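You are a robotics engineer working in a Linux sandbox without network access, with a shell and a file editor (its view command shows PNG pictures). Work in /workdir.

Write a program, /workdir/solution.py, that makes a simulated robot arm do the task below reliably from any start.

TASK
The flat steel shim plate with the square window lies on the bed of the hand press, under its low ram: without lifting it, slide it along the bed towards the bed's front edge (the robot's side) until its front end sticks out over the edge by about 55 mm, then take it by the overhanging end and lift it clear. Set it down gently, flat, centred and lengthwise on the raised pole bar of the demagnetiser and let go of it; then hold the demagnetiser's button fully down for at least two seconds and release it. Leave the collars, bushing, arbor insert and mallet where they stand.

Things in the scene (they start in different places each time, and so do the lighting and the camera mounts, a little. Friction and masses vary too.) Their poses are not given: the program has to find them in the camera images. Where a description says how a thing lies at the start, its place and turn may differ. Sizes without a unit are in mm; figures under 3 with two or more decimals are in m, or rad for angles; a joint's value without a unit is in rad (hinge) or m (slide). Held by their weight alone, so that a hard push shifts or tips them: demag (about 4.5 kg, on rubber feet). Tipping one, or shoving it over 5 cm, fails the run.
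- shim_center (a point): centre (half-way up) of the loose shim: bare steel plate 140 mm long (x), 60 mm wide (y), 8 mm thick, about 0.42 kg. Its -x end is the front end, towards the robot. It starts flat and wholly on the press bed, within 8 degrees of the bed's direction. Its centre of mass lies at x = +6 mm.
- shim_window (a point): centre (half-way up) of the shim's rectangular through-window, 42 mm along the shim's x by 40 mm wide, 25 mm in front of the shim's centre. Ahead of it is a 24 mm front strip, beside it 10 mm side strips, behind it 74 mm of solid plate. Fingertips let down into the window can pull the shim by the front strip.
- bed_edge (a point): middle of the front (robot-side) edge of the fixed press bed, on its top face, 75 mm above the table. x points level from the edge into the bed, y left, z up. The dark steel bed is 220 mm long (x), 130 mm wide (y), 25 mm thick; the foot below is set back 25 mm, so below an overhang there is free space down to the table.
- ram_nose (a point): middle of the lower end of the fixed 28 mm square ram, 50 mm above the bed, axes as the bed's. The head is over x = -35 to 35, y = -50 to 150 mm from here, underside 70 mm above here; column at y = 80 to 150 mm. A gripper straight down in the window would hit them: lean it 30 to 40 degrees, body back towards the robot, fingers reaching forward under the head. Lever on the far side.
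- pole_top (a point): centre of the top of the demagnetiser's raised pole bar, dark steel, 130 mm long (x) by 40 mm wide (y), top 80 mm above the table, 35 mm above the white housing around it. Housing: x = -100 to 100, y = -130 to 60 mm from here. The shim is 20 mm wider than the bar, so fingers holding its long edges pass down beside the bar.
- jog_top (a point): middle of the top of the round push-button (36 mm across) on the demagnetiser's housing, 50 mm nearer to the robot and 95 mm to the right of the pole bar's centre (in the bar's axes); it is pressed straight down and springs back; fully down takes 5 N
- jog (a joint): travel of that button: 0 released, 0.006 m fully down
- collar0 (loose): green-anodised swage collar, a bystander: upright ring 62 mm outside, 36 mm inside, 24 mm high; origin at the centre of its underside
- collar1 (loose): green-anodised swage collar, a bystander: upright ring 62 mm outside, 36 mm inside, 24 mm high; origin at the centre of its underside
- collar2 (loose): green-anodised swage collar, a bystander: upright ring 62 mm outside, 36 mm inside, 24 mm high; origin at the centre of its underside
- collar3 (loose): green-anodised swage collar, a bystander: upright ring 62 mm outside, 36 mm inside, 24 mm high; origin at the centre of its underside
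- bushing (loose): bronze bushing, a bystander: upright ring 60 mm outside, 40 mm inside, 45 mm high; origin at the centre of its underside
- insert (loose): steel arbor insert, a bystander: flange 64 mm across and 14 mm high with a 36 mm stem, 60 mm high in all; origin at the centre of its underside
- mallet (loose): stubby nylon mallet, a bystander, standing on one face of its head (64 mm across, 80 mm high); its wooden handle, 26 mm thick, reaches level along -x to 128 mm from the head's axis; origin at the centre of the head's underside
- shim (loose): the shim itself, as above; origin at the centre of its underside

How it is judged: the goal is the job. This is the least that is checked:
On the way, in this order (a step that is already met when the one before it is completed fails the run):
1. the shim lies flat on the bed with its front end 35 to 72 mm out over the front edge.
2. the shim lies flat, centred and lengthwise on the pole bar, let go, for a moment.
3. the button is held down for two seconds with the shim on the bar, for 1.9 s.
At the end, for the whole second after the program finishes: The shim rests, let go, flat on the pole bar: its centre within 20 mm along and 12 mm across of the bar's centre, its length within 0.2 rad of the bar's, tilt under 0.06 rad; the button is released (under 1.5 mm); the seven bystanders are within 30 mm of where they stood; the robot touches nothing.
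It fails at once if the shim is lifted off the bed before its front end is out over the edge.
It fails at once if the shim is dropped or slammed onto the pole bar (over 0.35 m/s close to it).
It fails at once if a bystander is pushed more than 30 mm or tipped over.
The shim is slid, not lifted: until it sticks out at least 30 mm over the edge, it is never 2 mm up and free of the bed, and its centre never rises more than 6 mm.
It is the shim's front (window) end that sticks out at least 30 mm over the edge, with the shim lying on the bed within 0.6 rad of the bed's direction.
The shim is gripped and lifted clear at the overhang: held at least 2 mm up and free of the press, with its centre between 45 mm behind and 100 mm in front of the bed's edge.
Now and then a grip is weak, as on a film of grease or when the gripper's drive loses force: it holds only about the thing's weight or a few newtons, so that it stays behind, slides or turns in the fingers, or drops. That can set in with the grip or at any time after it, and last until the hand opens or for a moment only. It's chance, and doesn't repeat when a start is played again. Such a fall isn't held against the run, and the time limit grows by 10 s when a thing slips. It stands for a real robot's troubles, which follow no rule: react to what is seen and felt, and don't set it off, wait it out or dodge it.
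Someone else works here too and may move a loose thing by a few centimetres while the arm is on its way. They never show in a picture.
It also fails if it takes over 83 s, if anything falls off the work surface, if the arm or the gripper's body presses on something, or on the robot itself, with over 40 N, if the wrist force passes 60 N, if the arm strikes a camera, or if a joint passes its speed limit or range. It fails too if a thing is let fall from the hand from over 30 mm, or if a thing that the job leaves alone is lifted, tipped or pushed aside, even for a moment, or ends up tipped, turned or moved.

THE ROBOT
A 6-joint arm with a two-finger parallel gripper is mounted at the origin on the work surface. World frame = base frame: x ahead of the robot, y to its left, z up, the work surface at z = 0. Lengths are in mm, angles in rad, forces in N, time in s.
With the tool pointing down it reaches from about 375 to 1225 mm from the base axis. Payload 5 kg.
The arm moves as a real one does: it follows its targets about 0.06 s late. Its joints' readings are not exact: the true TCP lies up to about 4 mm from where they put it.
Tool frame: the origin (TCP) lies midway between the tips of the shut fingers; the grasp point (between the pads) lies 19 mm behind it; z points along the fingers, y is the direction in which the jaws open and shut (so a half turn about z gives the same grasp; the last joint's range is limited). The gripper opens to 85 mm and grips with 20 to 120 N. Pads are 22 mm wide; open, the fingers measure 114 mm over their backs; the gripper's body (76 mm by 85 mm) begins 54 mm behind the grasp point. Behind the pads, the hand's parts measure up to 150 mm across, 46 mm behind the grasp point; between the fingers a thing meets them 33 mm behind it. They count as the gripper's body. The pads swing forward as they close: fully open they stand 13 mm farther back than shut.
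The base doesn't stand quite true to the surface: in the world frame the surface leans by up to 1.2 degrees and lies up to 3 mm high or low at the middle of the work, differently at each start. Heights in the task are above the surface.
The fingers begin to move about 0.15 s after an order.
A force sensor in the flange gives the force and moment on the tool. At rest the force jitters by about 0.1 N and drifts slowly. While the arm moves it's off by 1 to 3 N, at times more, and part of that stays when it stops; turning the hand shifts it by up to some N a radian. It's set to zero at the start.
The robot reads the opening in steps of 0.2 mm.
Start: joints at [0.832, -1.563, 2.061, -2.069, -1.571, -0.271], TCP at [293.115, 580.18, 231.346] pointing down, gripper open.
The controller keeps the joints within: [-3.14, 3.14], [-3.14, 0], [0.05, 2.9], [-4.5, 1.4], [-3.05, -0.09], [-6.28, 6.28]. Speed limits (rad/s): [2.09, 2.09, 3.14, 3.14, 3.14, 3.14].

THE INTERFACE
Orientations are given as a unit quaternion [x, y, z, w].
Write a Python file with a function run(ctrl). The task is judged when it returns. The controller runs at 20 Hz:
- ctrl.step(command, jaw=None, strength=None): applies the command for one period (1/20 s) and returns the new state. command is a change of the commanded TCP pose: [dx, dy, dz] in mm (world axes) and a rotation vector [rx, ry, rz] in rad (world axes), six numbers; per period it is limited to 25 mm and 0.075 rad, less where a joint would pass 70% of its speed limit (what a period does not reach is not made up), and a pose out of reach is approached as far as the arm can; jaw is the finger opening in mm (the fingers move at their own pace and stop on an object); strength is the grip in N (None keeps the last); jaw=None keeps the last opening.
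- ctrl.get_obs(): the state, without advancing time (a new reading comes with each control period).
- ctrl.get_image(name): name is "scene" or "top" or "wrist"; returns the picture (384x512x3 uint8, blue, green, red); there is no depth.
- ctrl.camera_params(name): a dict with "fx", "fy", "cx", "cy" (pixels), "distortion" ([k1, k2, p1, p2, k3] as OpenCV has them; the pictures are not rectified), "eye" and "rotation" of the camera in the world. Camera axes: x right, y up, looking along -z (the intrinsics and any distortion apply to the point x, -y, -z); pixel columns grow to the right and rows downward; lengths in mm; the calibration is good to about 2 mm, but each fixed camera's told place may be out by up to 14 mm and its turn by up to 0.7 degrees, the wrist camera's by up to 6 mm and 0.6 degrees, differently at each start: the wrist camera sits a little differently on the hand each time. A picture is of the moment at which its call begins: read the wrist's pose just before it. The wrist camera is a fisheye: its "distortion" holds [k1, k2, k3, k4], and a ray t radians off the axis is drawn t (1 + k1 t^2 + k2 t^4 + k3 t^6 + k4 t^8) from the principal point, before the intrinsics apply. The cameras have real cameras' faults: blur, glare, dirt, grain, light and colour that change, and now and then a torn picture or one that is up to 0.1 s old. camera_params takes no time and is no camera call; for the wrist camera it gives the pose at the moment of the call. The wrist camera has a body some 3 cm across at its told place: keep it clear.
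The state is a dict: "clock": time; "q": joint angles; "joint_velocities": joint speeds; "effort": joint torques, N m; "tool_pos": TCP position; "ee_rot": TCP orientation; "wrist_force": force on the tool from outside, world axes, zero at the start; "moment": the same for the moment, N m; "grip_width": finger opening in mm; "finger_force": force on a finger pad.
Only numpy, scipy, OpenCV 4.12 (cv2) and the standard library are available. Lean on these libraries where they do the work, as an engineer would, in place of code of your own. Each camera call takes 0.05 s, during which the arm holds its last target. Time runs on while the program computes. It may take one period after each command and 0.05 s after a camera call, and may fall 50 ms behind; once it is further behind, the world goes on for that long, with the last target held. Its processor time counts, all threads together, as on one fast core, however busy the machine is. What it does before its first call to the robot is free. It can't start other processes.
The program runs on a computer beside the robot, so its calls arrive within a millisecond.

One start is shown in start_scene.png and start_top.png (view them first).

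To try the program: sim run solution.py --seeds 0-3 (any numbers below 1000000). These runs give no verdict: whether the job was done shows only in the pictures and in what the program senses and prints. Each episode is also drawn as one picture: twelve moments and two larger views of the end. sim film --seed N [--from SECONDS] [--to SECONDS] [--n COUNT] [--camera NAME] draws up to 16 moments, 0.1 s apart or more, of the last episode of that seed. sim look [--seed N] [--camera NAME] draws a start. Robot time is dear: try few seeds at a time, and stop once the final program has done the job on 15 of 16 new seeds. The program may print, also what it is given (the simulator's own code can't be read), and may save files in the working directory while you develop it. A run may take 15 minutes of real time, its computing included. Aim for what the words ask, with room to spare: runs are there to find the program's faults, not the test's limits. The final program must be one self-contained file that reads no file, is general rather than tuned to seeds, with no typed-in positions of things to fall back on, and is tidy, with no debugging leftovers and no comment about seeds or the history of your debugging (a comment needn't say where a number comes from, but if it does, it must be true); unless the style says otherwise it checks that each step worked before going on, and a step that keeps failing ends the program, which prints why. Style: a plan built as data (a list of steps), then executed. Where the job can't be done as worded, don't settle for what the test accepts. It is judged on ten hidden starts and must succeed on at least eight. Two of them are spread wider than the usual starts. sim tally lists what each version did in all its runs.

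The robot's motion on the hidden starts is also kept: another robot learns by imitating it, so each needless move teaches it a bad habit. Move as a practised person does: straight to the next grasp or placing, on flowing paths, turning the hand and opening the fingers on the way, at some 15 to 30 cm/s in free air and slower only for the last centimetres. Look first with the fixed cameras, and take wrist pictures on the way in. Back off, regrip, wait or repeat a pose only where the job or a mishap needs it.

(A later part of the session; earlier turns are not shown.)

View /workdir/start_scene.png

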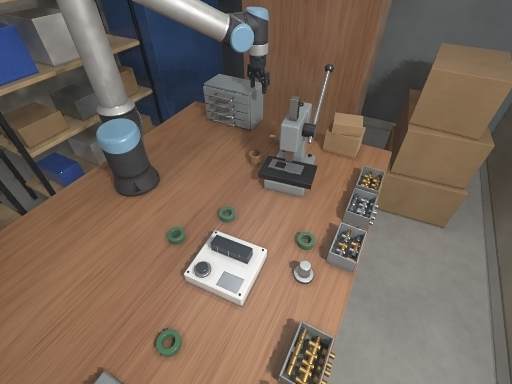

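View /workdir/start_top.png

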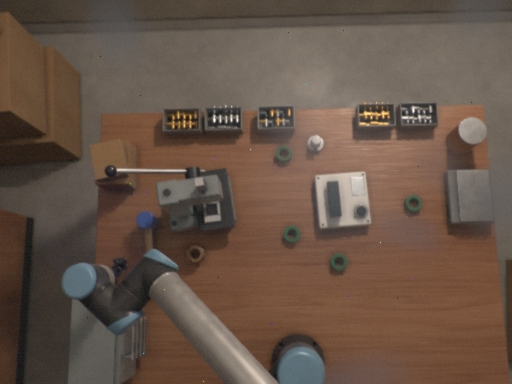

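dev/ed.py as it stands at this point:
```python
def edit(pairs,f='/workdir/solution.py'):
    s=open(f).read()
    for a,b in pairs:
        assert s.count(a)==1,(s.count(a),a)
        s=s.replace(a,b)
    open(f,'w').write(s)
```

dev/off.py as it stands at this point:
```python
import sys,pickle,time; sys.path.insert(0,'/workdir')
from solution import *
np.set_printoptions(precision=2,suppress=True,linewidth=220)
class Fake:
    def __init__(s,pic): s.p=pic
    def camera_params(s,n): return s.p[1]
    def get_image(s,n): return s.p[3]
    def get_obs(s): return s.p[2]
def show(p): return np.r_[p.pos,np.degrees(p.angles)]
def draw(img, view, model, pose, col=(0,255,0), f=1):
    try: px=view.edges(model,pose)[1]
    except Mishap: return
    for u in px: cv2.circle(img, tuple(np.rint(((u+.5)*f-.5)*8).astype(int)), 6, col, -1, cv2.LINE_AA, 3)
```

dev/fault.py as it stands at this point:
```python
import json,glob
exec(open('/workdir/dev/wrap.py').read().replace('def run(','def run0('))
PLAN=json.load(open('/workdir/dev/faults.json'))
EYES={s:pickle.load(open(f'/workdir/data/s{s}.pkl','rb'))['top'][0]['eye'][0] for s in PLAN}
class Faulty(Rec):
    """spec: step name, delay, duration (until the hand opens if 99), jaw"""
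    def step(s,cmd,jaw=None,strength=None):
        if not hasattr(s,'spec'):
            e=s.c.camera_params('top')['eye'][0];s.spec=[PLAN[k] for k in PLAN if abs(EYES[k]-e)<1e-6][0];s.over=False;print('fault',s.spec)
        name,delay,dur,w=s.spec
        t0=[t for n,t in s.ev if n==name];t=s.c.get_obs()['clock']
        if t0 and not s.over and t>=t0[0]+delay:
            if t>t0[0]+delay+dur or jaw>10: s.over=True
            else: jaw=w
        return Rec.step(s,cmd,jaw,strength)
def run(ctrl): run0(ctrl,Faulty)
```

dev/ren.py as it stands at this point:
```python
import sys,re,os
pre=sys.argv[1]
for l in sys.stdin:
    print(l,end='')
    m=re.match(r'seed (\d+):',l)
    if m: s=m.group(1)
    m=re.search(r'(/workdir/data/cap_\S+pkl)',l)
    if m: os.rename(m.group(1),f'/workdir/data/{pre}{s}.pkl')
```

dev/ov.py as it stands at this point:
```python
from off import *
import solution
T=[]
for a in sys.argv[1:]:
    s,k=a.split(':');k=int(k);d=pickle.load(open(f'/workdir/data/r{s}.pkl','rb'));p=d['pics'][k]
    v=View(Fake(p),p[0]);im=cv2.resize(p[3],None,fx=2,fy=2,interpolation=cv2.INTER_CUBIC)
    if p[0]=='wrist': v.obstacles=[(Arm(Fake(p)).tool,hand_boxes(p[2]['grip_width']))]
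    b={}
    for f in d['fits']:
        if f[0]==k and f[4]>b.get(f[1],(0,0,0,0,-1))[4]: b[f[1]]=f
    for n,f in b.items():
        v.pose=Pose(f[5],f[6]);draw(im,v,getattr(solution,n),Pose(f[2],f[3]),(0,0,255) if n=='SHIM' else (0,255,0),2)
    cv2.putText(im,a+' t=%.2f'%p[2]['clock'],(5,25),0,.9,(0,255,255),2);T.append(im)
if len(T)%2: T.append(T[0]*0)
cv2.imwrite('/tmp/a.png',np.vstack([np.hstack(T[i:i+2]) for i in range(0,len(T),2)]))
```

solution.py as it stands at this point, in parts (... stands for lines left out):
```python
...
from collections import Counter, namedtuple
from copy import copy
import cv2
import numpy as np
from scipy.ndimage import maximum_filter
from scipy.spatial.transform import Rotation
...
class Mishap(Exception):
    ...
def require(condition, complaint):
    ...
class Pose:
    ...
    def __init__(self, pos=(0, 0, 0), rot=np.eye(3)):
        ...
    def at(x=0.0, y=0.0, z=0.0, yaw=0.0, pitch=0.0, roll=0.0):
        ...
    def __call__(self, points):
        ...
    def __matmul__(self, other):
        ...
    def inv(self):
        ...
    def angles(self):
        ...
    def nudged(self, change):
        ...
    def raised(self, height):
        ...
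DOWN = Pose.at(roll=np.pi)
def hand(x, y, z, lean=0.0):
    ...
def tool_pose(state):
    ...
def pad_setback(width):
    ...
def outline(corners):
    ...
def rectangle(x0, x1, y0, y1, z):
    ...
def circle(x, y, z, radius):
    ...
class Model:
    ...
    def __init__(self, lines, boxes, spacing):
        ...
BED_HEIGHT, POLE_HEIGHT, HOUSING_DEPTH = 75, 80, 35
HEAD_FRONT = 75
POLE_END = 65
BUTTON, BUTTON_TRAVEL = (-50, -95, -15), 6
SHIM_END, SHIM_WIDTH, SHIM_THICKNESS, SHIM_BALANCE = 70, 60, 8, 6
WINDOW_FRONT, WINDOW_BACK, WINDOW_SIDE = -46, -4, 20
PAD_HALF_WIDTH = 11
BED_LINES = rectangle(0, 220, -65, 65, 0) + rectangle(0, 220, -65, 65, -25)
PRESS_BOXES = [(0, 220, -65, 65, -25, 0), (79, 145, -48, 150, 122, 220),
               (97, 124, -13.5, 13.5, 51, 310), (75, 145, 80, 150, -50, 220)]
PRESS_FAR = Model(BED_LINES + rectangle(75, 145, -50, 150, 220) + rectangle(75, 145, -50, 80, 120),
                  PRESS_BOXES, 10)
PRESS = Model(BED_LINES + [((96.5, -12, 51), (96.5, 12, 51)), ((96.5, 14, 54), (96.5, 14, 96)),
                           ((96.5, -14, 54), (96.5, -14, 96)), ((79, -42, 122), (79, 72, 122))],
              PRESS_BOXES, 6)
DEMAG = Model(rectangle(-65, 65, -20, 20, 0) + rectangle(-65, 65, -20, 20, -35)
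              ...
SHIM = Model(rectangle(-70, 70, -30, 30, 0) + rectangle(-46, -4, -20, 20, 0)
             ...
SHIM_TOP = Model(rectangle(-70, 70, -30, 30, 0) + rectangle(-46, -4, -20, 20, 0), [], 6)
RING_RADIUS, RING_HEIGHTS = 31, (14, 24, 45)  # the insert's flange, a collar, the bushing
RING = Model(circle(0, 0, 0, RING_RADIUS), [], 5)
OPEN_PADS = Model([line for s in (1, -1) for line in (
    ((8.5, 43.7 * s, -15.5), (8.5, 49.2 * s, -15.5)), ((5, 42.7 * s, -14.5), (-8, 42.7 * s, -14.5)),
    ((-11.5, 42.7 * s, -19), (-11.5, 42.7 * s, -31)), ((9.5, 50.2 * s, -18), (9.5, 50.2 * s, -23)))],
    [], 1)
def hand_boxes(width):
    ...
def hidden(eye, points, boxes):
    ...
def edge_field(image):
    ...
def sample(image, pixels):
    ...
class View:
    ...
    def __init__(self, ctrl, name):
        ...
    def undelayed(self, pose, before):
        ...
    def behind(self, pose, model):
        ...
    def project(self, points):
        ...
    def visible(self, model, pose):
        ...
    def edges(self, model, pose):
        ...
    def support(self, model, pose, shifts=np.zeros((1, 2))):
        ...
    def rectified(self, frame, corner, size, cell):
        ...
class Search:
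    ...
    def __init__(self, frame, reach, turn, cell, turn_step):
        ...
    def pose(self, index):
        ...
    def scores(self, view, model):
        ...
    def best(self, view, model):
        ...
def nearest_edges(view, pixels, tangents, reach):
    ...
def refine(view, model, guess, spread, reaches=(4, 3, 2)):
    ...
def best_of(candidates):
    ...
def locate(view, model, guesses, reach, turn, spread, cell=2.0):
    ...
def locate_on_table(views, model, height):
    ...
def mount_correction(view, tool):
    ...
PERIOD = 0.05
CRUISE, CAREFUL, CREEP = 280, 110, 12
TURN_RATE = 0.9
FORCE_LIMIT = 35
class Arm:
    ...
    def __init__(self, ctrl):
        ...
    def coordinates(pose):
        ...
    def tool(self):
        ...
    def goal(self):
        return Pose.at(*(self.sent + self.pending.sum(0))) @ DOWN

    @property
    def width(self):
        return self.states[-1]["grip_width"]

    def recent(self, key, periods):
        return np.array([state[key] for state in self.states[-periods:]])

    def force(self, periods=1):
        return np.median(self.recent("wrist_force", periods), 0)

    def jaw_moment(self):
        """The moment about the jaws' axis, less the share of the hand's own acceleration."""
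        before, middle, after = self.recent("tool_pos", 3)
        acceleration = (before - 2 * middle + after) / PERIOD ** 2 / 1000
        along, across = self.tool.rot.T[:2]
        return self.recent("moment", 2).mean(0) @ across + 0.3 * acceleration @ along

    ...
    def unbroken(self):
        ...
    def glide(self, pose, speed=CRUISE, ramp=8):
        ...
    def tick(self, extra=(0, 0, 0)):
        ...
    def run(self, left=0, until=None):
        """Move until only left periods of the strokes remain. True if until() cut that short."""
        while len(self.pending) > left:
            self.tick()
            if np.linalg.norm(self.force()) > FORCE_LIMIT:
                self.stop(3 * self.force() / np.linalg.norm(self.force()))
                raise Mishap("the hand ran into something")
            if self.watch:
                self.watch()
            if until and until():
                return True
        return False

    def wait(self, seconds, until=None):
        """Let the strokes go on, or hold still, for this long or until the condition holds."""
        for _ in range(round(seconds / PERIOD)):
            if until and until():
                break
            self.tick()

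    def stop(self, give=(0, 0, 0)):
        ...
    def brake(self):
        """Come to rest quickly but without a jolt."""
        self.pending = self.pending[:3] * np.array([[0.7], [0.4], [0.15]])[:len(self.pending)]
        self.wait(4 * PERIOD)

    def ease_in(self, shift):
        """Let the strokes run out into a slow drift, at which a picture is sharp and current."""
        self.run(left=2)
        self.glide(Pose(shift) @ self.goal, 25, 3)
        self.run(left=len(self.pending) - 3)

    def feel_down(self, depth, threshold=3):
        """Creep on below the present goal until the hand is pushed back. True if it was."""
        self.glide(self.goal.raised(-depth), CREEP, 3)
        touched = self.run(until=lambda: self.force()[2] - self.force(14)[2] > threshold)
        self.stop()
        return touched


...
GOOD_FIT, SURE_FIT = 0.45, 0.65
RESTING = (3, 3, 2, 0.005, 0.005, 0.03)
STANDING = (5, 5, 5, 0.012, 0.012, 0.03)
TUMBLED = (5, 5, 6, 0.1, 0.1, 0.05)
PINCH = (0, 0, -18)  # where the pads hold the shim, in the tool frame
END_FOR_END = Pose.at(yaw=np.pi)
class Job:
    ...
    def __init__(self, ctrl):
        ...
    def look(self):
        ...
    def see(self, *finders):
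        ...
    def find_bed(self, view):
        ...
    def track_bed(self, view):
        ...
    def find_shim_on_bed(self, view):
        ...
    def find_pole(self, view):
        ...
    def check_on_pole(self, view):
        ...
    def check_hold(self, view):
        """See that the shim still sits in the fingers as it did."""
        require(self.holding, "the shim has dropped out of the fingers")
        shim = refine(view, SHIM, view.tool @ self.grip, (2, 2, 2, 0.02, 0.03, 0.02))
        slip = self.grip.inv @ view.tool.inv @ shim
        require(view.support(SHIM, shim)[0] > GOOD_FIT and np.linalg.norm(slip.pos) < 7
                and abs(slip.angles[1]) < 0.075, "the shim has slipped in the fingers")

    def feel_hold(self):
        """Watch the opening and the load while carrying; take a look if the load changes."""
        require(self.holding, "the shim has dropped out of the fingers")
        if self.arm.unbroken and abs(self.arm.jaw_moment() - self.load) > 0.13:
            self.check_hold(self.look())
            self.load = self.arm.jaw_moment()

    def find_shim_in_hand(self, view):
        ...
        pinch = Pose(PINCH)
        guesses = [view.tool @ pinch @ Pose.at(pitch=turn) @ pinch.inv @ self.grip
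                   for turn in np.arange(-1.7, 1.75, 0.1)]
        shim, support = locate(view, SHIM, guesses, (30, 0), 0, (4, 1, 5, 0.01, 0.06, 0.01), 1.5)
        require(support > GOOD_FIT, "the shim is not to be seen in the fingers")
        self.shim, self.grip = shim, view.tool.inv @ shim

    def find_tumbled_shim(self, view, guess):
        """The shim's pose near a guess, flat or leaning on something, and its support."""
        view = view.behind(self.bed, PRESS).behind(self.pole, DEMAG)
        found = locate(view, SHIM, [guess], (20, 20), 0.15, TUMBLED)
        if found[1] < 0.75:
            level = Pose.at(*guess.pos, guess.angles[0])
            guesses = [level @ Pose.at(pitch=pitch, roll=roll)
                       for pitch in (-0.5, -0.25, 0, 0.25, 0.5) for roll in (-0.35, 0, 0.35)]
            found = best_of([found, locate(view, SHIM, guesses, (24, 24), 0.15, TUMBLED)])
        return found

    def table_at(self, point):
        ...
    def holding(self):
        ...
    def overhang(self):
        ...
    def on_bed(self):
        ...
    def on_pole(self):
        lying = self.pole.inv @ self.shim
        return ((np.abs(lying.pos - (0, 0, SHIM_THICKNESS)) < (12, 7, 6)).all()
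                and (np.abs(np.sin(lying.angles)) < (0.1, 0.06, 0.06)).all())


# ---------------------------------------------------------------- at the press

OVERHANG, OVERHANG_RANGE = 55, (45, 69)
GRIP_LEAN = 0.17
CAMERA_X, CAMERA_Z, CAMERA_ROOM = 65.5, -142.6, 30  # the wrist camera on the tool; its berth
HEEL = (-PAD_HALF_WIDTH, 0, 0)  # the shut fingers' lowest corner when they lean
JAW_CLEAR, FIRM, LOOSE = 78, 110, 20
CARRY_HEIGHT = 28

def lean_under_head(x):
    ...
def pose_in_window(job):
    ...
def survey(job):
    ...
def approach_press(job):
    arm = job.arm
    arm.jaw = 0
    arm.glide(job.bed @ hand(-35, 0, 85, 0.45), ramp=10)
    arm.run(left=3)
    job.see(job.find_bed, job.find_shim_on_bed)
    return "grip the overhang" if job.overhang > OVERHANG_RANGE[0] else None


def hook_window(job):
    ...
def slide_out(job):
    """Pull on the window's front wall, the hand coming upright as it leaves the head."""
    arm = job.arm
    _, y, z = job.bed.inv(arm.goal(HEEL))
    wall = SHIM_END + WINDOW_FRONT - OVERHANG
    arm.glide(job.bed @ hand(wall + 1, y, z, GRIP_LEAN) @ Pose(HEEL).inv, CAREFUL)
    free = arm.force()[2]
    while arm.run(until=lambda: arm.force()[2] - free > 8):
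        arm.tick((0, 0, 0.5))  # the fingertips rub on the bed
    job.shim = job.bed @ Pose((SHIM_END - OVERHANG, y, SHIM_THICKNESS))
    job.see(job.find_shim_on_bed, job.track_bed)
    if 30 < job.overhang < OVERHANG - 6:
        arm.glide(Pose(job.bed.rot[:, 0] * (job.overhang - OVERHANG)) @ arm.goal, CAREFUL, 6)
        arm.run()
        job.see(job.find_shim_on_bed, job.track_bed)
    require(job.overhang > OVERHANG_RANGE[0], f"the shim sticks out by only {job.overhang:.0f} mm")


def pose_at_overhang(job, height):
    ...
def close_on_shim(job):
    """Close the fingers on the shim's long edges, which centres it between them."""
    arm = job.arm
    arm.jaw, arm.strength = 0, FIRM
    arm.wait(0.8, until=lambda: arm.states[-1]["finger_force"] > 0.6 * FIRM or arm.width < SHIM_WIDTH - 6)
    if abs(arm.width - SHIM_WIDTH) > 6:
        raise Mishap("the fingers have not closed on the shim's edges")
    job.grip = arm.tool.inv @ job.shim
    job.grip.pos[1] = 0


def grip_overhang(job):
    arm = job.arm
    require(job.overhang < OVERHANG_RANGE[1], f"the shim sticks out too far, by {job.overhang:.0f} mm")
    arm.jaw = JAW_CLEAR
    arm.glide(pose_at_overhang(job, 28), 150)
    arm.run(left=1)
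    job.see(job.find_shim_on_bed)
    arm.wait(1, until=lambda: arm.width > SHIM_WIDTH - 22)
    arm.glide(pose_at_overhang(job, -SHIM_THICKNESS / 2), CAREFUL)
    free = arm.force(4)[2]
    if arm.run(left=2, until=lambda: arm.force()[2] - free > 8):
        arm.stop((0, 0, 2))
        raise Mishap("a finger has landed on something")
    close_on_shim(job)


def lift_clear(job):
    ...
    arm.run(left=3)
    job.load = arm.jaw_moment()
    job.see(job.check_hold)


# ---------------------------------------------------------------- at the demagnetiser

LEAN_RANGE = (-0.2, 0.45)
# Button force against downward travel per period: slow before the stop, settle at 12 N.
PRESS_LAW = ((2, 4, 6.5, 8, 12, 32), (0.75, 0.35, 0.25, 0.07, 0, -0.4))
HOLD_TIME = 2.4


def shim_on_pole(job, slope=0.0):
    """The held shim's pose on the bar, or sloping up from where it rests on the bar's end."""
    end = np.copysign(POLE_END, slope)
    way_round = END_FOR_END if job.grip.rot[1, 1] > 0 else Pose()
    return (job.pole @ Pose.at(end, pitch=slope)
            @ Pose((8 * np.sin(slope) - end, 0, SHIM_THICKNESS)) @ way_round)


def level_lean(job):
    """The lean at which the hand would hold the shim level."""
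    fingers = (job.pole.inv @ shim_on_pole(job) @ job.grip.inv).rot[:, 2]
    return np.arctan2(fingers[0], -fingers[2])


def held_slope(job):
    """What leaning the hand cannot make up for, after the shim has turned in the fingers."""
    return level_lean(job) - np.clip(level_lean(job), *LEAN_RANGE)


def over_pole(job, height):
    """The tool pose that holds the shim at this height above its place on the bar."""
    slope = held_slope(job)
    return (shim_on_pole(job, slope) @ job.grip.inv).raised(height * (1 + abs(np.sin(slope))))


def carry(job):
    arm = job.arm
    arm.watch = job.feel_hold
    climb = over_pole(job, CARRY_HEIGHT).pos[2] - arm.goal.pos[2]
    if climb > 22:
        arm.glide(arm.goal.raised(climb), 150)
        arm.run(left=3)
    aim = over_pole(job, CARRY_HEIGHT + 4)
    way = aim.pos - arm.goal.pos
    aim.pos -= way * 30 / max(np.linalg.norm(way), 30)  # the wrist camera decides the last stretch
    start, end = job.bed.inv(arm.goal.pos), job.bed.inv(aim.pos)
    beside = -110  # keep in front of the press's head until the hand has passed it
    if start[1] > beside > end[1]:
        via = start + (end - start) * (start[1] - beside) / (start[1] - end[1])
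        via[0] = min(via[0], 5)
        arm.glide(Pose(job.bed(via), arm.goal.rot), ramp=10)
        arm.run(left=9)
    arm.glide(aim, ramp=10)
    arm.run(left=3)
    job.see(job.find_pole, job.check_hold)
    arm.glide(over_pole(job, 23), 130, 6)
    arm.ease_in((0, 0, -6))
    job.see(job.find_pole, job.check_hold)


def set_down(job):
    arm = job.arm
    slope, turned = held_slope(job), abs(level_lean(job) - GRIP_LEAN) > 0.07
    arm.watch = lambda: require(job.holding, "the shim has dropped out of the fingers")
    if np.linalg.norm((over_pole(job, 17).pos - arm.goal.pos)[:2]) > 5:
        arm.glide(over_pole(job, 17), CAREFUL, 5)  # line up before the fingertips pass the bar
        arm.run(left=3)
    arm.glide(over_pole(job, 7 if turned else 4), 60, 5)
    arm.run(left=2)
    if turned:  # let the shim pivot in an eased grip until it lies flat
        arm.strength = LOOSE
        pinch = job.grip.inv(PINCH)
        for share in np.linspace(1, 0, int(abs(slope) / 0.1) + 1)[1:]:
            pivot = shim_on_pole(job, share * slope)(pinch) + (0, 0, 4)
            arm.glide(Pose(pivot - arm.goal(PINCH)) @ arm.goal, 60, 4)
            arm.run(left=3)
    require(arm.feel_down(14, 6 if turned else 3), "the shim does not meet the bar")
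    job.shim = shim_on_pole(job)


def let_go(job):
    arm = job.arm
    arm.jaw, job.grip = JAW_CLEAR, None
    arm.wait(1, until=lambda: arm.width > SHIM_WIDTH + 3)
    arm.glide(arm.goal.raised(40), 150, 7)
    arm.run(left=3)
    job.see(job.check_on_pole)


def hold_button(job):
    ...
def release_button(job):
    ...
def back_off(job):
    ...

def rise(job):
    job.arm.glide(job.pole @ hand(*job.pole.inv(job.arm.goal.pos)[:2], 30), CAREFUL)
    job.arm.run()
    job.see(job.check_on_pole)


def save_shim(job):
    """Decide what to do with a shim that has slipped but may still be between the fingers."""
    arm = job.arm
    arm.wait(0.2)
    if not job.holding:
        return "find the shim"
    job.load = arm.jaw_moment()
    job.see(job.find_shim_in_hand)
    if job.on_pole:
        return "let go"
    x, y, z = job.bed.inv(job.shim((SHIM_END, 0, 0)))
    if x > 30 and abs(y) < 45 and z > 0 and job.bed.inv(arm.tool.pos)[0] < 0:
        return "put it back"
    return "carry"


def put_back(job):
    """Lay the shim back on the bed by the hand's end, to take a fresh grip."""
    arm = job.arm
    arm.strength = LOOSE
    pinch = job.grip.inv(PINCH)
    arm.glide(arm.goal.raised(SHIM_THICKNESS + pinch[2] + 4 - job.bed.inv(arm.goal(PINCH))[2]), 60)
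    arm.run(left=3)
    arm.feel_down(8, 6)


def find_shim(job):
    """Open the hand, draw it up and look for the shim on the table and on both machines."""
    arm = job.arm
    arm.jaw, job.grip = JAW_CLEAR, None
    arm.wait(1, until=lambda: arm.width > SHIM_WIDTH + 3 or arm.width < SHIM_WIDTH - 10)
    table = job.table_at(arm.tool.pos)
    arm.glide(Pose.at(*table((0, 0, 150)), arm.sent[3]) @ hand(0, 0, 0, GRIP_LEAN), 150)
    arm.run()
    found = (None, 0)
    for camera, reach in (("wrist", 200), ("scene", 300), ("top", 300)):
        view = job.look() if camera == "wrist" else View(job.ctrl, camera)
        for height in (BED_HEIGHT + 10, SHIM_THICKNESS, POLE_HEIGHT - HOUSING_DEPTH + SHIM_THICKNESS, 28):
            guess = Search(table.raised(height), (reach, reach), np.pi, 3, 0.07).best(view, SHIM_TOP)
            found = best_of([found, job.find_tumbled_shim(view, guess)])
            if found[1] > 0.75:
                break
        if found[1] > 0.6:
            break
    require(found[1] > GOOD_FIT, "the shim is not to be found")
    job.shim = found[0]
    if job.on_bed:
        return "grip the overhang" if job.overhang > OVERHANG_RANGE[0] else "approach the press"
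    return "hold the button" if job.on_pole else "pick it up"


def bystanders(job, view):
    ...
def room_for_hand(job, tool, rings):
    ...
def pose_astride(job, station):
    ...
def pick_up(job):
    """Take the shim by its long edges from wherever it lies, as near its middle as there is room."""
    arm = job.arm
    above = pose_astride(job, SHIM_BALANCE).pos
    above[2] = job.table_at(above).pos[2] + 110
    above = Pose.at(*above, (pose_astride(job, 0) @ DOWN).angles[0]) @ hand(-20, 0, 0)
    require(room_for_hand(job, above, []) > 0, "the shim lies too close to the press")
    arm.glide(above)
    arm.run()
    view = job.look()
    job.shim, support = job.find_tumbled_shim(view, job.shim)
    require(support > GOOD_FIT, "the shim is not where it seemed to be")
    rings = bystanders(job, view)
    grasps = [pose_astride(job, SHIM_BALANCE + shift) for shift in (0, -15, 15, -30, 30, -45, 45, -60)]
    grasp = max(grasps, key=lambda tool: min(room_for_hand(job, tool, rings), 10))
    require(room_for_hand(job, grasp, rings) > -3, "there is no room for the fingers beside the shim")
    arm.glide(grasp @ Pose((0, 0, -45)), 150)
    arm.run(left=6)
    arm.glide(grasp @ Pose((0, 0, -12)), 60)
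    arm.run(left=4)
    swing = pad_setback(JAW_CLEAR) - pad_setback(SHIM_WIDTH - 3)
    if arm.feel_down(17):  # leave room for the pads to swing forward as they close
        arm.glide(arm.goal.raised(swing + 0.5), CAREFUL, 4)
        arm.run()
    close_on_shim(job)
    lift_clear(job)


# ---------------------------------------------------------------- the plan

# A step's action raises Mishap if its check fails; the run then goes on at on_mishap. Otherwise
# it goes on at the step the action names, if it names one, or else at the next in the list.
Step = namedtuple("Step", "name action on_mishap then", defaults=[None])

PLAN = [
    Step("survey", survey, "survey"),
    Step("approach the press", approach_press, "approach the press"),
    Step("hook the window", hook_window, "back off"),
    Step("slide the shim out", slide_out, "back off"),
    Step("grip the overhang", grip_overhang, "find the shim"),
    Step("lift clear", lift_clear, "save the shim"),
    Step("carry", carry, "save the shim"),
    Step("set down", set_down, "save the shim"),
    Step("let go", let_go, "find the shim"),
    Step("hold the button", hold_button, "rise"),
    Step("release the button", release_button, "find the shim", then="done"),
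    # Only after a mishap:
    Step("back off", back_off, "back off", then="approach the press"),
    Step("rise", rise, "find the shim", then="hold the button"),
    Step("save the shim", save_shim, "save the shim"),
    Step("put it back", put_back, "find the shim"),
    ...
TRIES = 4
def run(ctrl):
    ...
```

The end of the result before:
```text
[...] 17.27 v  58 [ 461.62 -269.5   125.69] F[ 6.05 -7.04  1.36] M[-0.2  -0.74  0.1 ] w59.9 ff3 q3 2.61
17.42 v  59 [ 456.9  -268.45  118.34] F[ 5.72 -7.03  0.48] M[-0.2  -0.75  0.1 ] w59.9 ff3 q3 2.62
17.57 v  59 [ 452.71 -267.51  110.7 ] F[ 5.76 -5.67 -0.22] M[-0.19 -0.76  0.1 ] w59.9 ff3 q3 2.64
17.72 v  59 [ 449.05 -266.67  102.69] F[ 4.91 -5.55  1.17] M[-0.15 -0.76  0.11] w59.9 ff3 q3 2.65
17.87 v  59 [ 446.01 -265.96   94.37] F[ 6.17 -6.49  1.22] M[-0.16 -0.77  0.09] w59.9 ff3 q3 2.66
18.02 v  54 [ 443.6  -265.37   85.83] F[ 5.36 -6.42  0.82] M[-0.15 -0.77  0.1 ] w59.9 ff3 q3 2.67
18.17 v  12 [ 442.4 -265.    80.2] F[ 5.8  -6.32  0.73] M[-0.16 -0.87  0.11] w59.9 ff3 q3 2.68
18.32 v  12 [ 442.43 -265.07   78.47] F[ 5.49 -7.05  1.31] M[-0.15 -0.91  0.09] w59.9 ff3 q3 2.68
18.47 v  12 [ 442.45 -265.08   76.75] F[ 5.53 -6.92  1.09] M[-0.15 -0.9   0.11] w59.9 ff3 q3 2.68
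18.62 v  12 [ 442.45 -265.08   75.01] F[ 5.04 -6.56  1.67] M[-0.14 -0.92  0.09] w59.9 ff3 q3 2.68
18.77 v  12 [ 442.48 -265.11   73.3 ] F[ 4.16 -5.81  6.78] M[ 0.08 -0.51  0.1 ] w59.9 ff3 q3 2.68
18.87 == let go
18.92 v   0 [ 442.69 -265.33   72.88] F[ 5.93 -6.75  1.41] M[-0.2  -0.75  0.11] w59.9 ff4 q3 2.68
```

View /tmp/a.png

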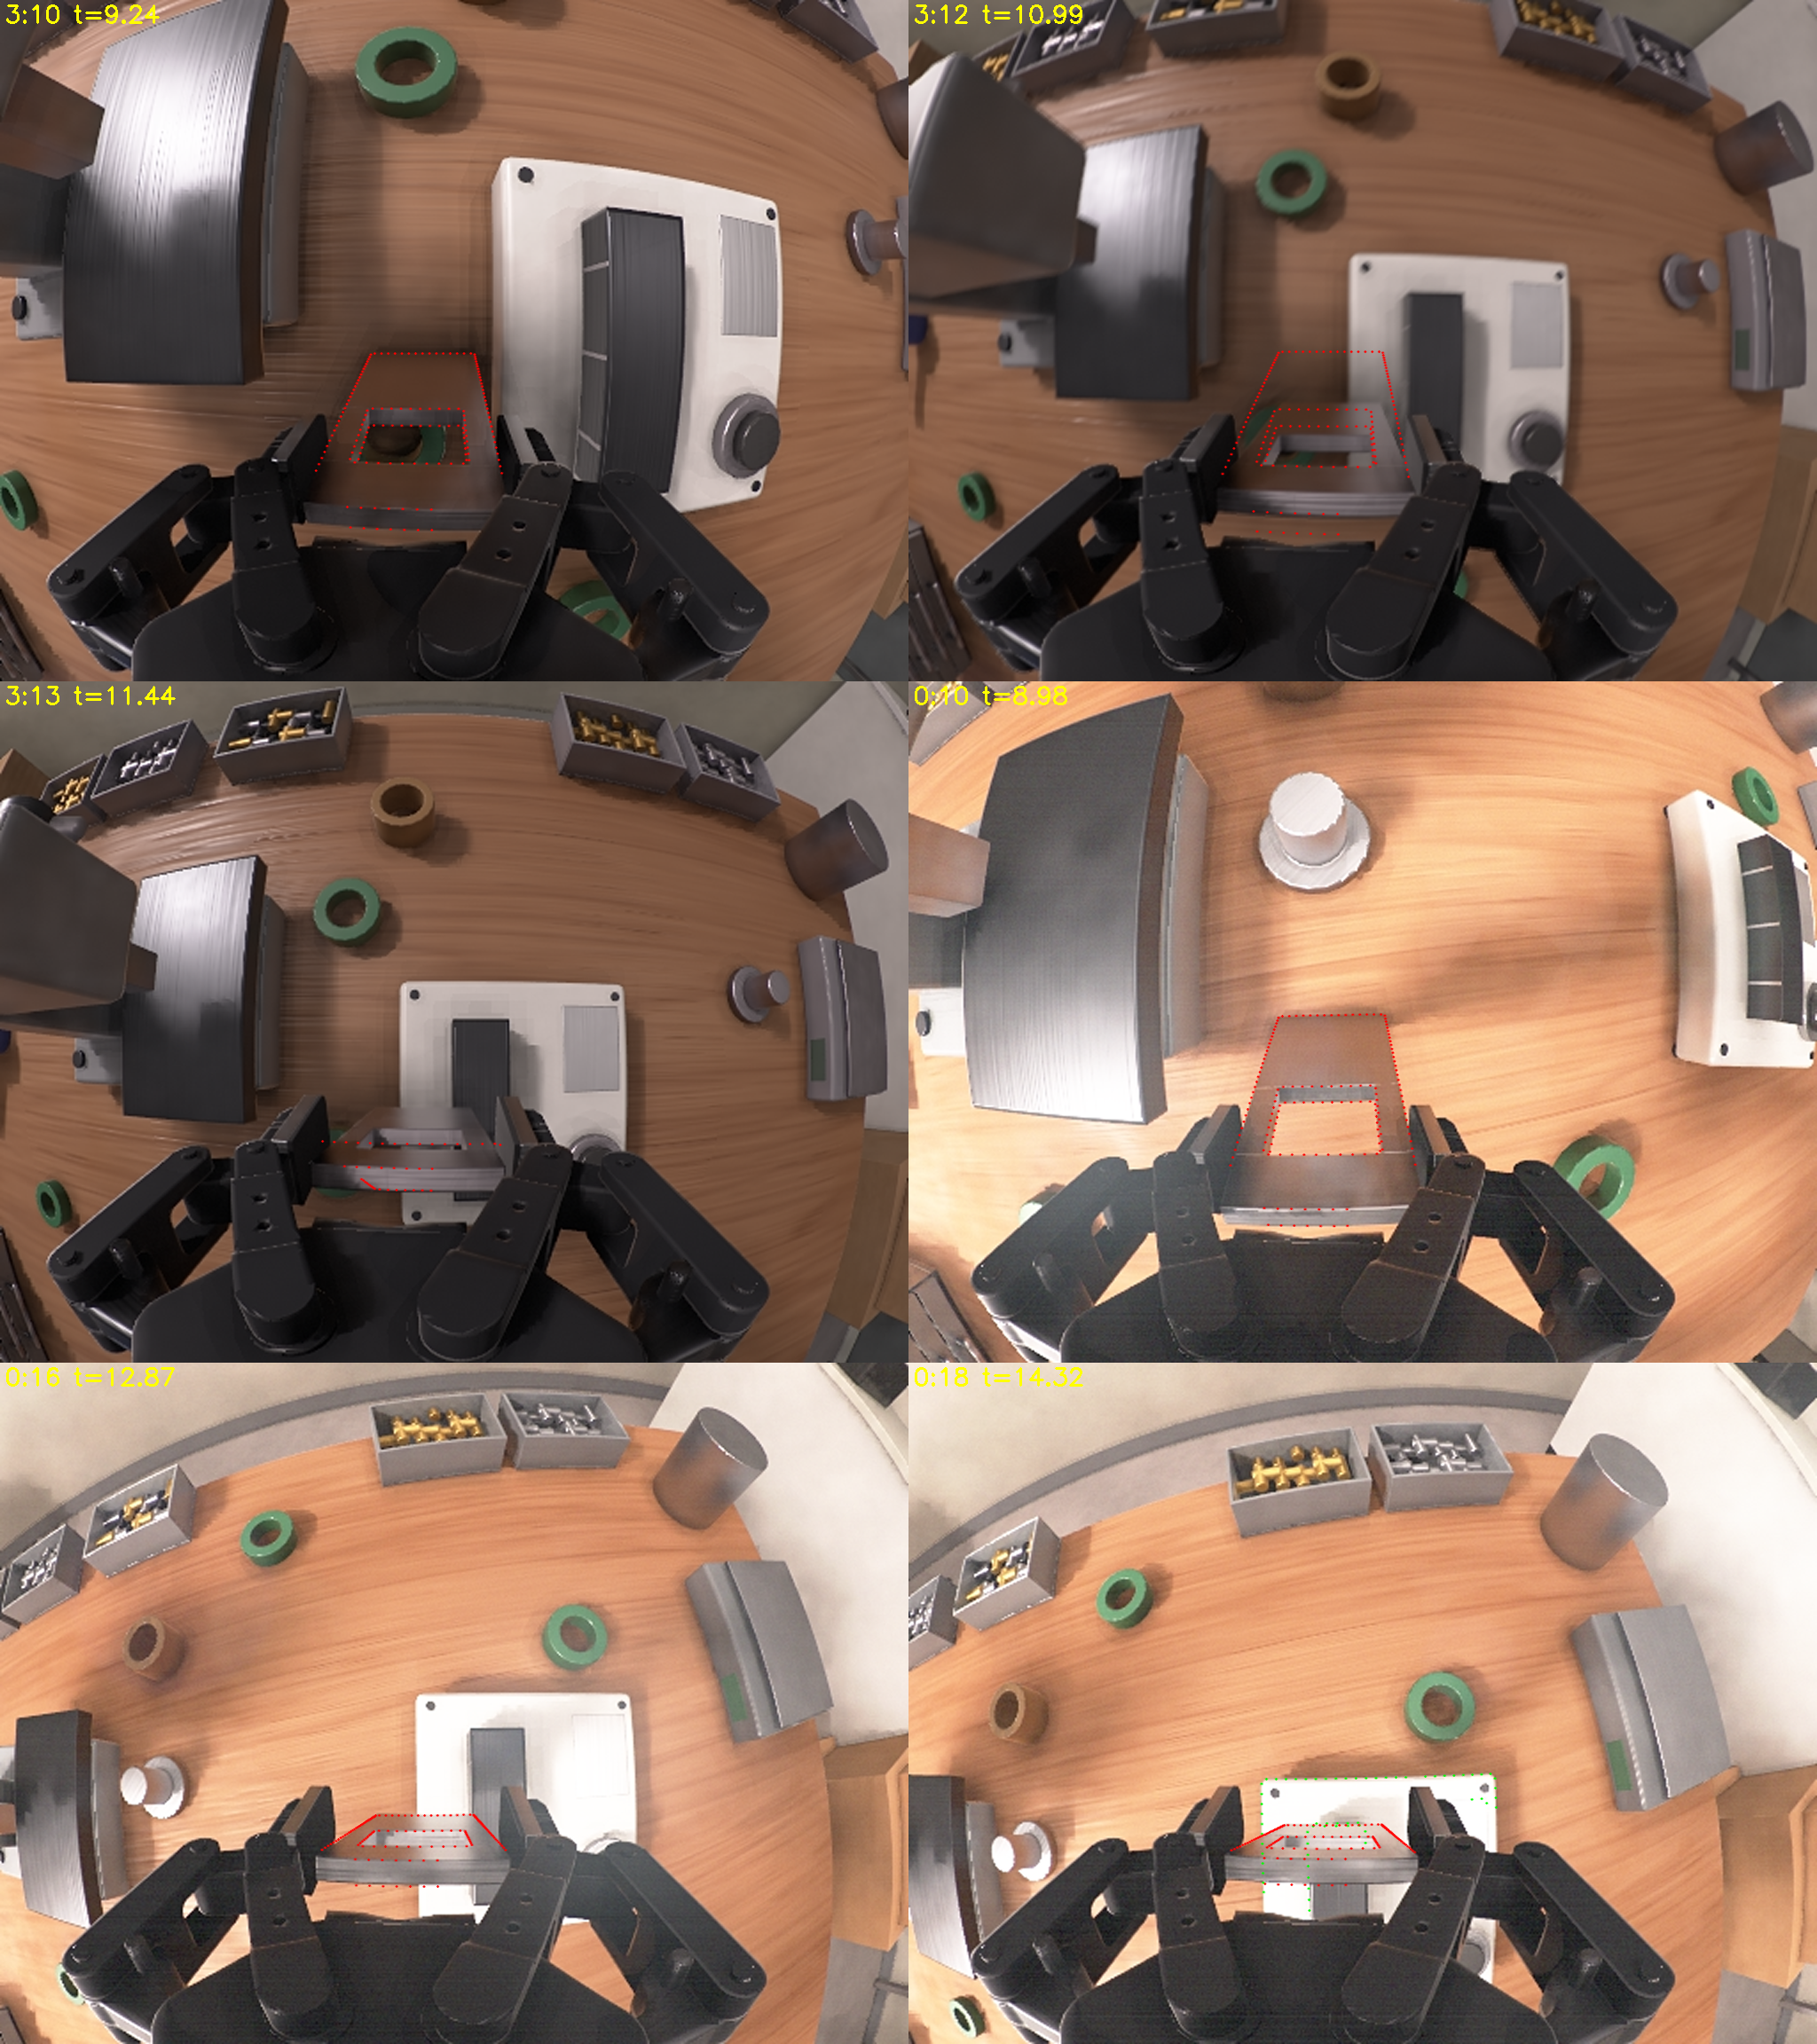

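```bash
cd /workdir/dev; python3 - <<'E'
from ed import edit
s=open('/workdir/solution.py').read()
def between(a,b): i=s.index(a); return s[i:s.index(b,i)]
edit([
('''self.recent("moment", 2).mean(0) @ across + 0.3 * acceleration @ along''','''self.states[-1]["moment"] @ across + 0.3 * acceleration @ along'''),
('''            self.tick()
            if np.linalg.norm(self.force()) > FORCE_LIMIT:''','''            self.tick()
            if until and until():
                return True
            if np.linalg.norm(self.force()) > FORCE_LIMIT:'''),
('''                self.watch()
            if until and until():
                return True
''','''                self.watch()
'''),
(between("        self.pending = self.pending[:3] *","        self.wait(4"),"        self.pending = self.pending[:2] * np.array([[0.5], [0.15]])[:len(self.pending)]\n"),
('''"""Come to rest quickly but without a jolt."""''','''"""Come to rest within two periods."""'''),
("def feel_down(self, depth, threshold=3):","def feel_down(self, depth, threshold=3, speed=CREEP):"),
("self.goal.raised(-depth), CREEP, 3)","self.goal.raised(-depth), speed, 3)"),
('''    def recent(self''','''    @property
    def squeeze(self):
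        return self.states[-1]["finger_force"]

    def recent(self'''),
(between("    def feel_hold","    def find_tumbled"),'''    def feel_opening(self):
        require(self.holding, "the shim has dropped out of the fingers")

    def feel_hold(self):
        """A shim that starts to turn or slide takes load off the hand."""
        self.feel_opening()
        require(not self.arm.unbroken or abs(self.arm.jaw_moment() - self.load) < 0.14,
                "the load on the hand has changed")

    def find_shim_in_hand(self, view):
        """Measure how the shim has turned and slid between the pads: from level to hanging."""
        self.feel_opening()
        held = view.tool @ self.grip
        pinch = Pose(view.tool(PINCH), held.rot)
        heavy_end = np.sign(SHIM_BALANCE - held.inv(pinch.pos)[0])
        pitch = np.arctan2(-held.rot[2, 0], held.rot[2, 2])
        guesses = [pinch @ Pose.at(pitch=heavy_end * droop - pitch) @ pinch.inv @ held
                   for droop in np.arange(-0.3, 1.65, 0.1)]
        shim, support = locate(view, SHIM, guesses, (30, 0), 0, (4, 1, 5, 0.005, 0.06, 0.005), 1.5)
        require(support > 0.3, "the shim is not to be seen in the fingers")
        self.shim, self.grip = shim, view.tool.inv @ shim

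'''),
("OVERHANG, OVERHANG_RANGE = 55, (45, 69)","OVERHANG, LEAST_OVERHANG = 55, 45"),
('''    return "grip the overhang" if job.overhang > OVERHANG_RANGE[0] else None''','''    return "grip the overhang" if job.overhang > LEAST_OVERHANG else None'''),
('''require(job.overhang > OVERHANG_RANGE[0],''','''require(job.overhang > LEAST_OVERHANG,'''),
('''if job.overhang > OVERHANG_RANGE[0] else "approach''','''if job.overhang > LEAST_OVERHANG else "approach'''),
('''    require(job.overhang < OVERHANG_RANGE[1], f"the shim sticks out too far, by {job.overhang:.0f} mm")\n''',''),
(between('''    arm.wait(0.8, until''',"    job.grip = arm.tool.inv"),'''    arm.wait(0.8, until=lambda: arm.squeeze > FIRM / 2 or arm.width < SHIM_WIDTH - 6)
    require(abs(arm.width - SHIM_WIDTH) < 6, "the fingers have not closed on the shim's edges")
    require(arm.squeeze > FIRM / 2, "the grip is weak")
'''),
("LEAN_RANGE = (-0.2, 0.45)\n",""),
(between("def shim_on_pole","def let_go"),'''def shim_on_pole(job, slope=0.0):
    """The held shim's pose on the bar, or sloping up from where it rests against the bar's end."""
    end = np.copysign(POLE_END, slope)
    way_round = END_FOR_END if job.grip.rot[1, 1] > 0 else Pose()
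    return (job.pole @ Pose.at(end, pitch=slope)
            @ Pose((12 * np.sin(slope) - end, 0, SHIM_THICKNESS)) @ way_round)


def droop(job):
    """How far the shim has turned in the fingers from a level hold; zero if it has not."""
    fingers = (job.pole.inv @ shim_on_pole(job) @ job.grip.inv).rot[:, 2]
    lean = np.arctan2(fingers[0], -fingers[2])
    return 0.0 if -0.06 < lean < GRIP_LEAN + 0.06 else lean - np.clip(lean, 0, GRIP_LEAN)


def over_pole(job, height):
    """The tool pose that holds the shim at this height above its place on the bar.
    A drooping shim is held higher, and a little beyond the bar's end."""
    slope = droop(job)
    clear = job.pole.rot @ (10 * np.sin(slope) ** 3, 0, height * (1 + abs(np.sin(slope))))
    return Pose(clear) @ shim_on_pole(job, slope) @ job.grip.inv


def carry(job):
    arm = job.arm
    hanging = abs(droop(job)) > 0.6
    speed = 150 if hanging else CRUISE
    arm.watch = job.feel_opening if hanging else job.feel_hold
    aim = over_pole(job, CARRY_HEIGHT + 4)
    climb = aim.pos[2] - arm.goal.pos[2]
    if climb > 28:
        arm.glide(arm.goal.raised(climb), 150)
        arm.run(left=3)
    way = aim.pos - arm.goal.pos
    aim.pos -= way * 30 / max(np.linalg.norm(way), 30)  # the wrist camera decides the last stretch
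    start, end = job.bed.inv(arm.goal.pos), job.bed.inv(aim.pos)
    beside = -110  # keep in front of the press's head until the hand has passed it
    if start[1] > beside > end[1]:
        via = start + (end - start) * (start[1] - beside) / (start[1] - end[1])
        via[0] = min(via[0], 5)
        arm.glide(Pose(job.bed(via), arm.goal.rot), speed, 10)
        arm.run(left=9)
    arm.glide(aim, speed, 10)
    arm.run(left=3)
    job.see(job.find_pole)
    arm.glide(over_pole(job, 23), 130, 6)
    arm.ease_in((0, 0, -6))
    job.see(job.find_shim_in_hand if hanging else job.check_hold, job.find_pole)


def set_down(job):
    arm = job.arm
    slope = droop(job)
    arm.watch = job.feel_opening
    if np.linalg.norm((over_pole(job, 17).pos - arm.goal.pos)[:2]) > 5:
        arm.glide(over_pole(job, 17), CAREFUL, 5)  # line up before the fingertips pass the bar
        arm.run(left=3)
    arm.glide(over_pole(job, 4), 60, 5)
    arm.run(left=2)
    if slope:  # swing the hand down about the bar's end; the shim pivots in an eased grip
        arm.strength = LOOSE
        pinch = job.grip.inv(PINCH)
        for share in np.linspace(1, 0, int(abs(slope) / 0.15) + 2)[1:]:
            pivot = shim_on_pole(job, share * slope)(pinch) + (0, 0, 7 * (1 - share))
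            arm.glide(Pose(pivot - arm.goal(PINCH)) @ arm.goal, 60, 4)
            arm.run(left=3)
    require(arm.feel_down(16, 6 if slope else 3), "the shim does not meet the bar")
    job.shim = shim_on_pole(job)


'''),
(between("def save_shim","def find_shim(job)"),'''def save_shim(job):
    """Decide what to do with a shim that has slipped but may still be between the fingers."""
    arm = job.arm
    arm.wait(0.2)
    if not job.holding:
        return "find the shim"
    job.load = arm.jaw_moment()
    job.see(job.find_shim_in_hand)
    x, y, z = job.bed.inv(job.shim((SHIM_END, 0, 0)))
    if x > 20 and abs(y) < 65 and z > -5 and job.bed.inv(arm.tool.pos)[0] < 10:
        return "put it back"
    if job.on_pole:
        return "let go"
    gap = over_pole(job, CARRY_HEIGHT).pos - arm.goal.pos
    if np.linalg.norm(gap[:2]) < 10:
        return "set down"
    if gap[2] > 10 and droop(job):  # its end may rest on something, and will sink as it is lifted
        arm.glide(arm.goal.raised(gap[2] + 10), CAREFUL)
        arm.run()
        return "save the shim"
    return "carry"


def put_back(job):
    """Lay the shim back at the bed's edge, pivoting in an eased grip, to take a fresh one."""
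    arm = job.arm
    arm.strength, arm.watch = LOOSE, job.feel_opening
    y = np.clip(job.bed.inv(job.shim.pos)[1], -30, 30)
    place = job.bed(job.grip.inv(PINCH) + (SHIM_END - OVERHANG, y, SHIM_THICKNESS + 5))
    arm.glide(Pose(place - arm.goal(PINCH)) @ arm.goal, 60)
    arm.run(left=2)
    arm.feel_down(7, 5)


'''),
("table((0, 0, 150))","table((0, 0, 120))"),
('''grasp @ Pose((0, 0, -12)), 60)
    arm.run(left=4)''','''grasp @ Pose((0, 0, -6)), 60)
    arm.run(left=2)'''),
("if arm.feel_down(17):","if arm.feel_down(11, speed=CREEP / 2):"),
('''Step("put it back", put_back, "find the shim"),''','''Step("put it back", put_back, "find the shim", then="find the shim"),'''),
])
E
cd ..; python3 - <<'E'
import sys;sys.path.insert(0,'dev')
from off import *
for s in range(4,18):
    d=pickle.load(open(f'/workdir/data/r{s}.pkl','rb'));ev={}
    for n,t in d['ev']: ev.setdefault(n,t)
    O=[l[3] for l in d['log']];T=np.array([o['clock'] for o in O]);A=Arm.__new__(Arm)
    I=np.where((T>=ev['carry'])&(T<ev['set down']))[0];A.states=O[:I[0]];ref=A.jaw_moment();dev=[]
    for i in I:
        A.states=O[:i+1]
        if A.unbroken: dev.append(A.jaw_moment()-ref)
    print(s,np.array([min(dev),max(dev)]),end='; ')
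E
echo '{"0":["lift clear",0.1,0.45,61],"1":["carry",0.8,0.12,60.5],"4":["set down",0.0,99,59.9],"3":["carry",0.4,99,59.9]}' > dev/faults.json
sim run dev/fault.py --seeds 0,1,3,4 | python3 dev/ren.py r | grep -v -e data/cap -e printed:
```

```text
4 [-0.06  0.  ]; 5 [-0.11 -0.02]; 6 [-0.11 -0.01]; 7 [-0.06  0.02]; 8 [-0.06 -0.  ]; 9 [-0.06 -0.01]; 10 [-0.1  -0.01]; 11 [-0.07  0.02]; 12 [-0.06  0.05]; 13 [-0.07  0.01]; 14 [-0.07  0.05]; 15 [-0.04  0.06]; 16 [-0.07  0.01]; 17 [-0.1  -0.03]; seed 0: ran (21.92 s, 0.33 s of it while the program computed)
  peaks (forces smoothed over 0.04 s; joint_speed as a share of its limit): {'wrist_N': 19.96, 'joint_speed': 0.48}
    fault ['lift clear', 0.1, 0.45, 61]
    overhang 53.4
    'carry' failed because the shim has dropped out of the fingers; going on with 'save the shim'.
    placed [-6.4  2.6 11.7] [-0.008  0.003  0.009]
    Done: the shim lies on the pole bar and the button has been held and released.
seed 1: ran (24.44 s, 0.54 s of it while the program computed)
  peaks (forces smoothed over 0.04 s; joint_speed as a share of its limit): {'wrist_N': 36.8, 'joint_speed': 0.36}
    fault ['carry', 0.8, 0.12, 60.5]
    overhang 54.2
    'carry' failed because the load on the hand has changed; going on with 'save the shim'.
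    placed [0.5 0.5 8. ] [-0.006 -0.003 -0.005]
    Done: the shim lies on the pole bar and the button has been held and released.
seed 3: ran (24.79 s, 0.54 s of it while the program computed)
  peaks (forces smoothed over 0.04 s; joint_speed as a share of its limit): {'wrist_N': 18.45, 'joint_speed': 0.43}; upsets: ['demag was moved 25 mm at 3.8 s']
    fault ['carry', 0.4, 99, 59.9]
    overhang 54.8
    'carry' failed because the load on the hand has changed; going on with 'save the shim'.
    placed [2.3 3.  7.9] [-0.002  0.008 -0.001]
    Done: the shim lies on the pole bar and the button has been held and released.
seed 4: ran (18.28 s, 0.18 s of it while the program computed)
  peaks (forces smoothed over 0.04 s; joint_speed as a share of its limit): {'wrist_N': 17.57, 'joint_speed': 0.32}
    fault ['set down', 0.0, 99, 59.9]
    overhang 55.1
    placed [0.2 0.5 8. ] [-0.     0.01  -0.011]
    Done: the shim lies on the pole bar and the button has been held and released.
seed 0 drawn, picture: /workdir/pics/film_54_0.png
seed 1 drawn, picture: /workdir/pics/film_54_1.png
seed 3 drawn, picture: /workdir/pics/film_54_3.png
seed 4 drawn, picture: /workdir/pics/film_54_4.png
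4 run
```

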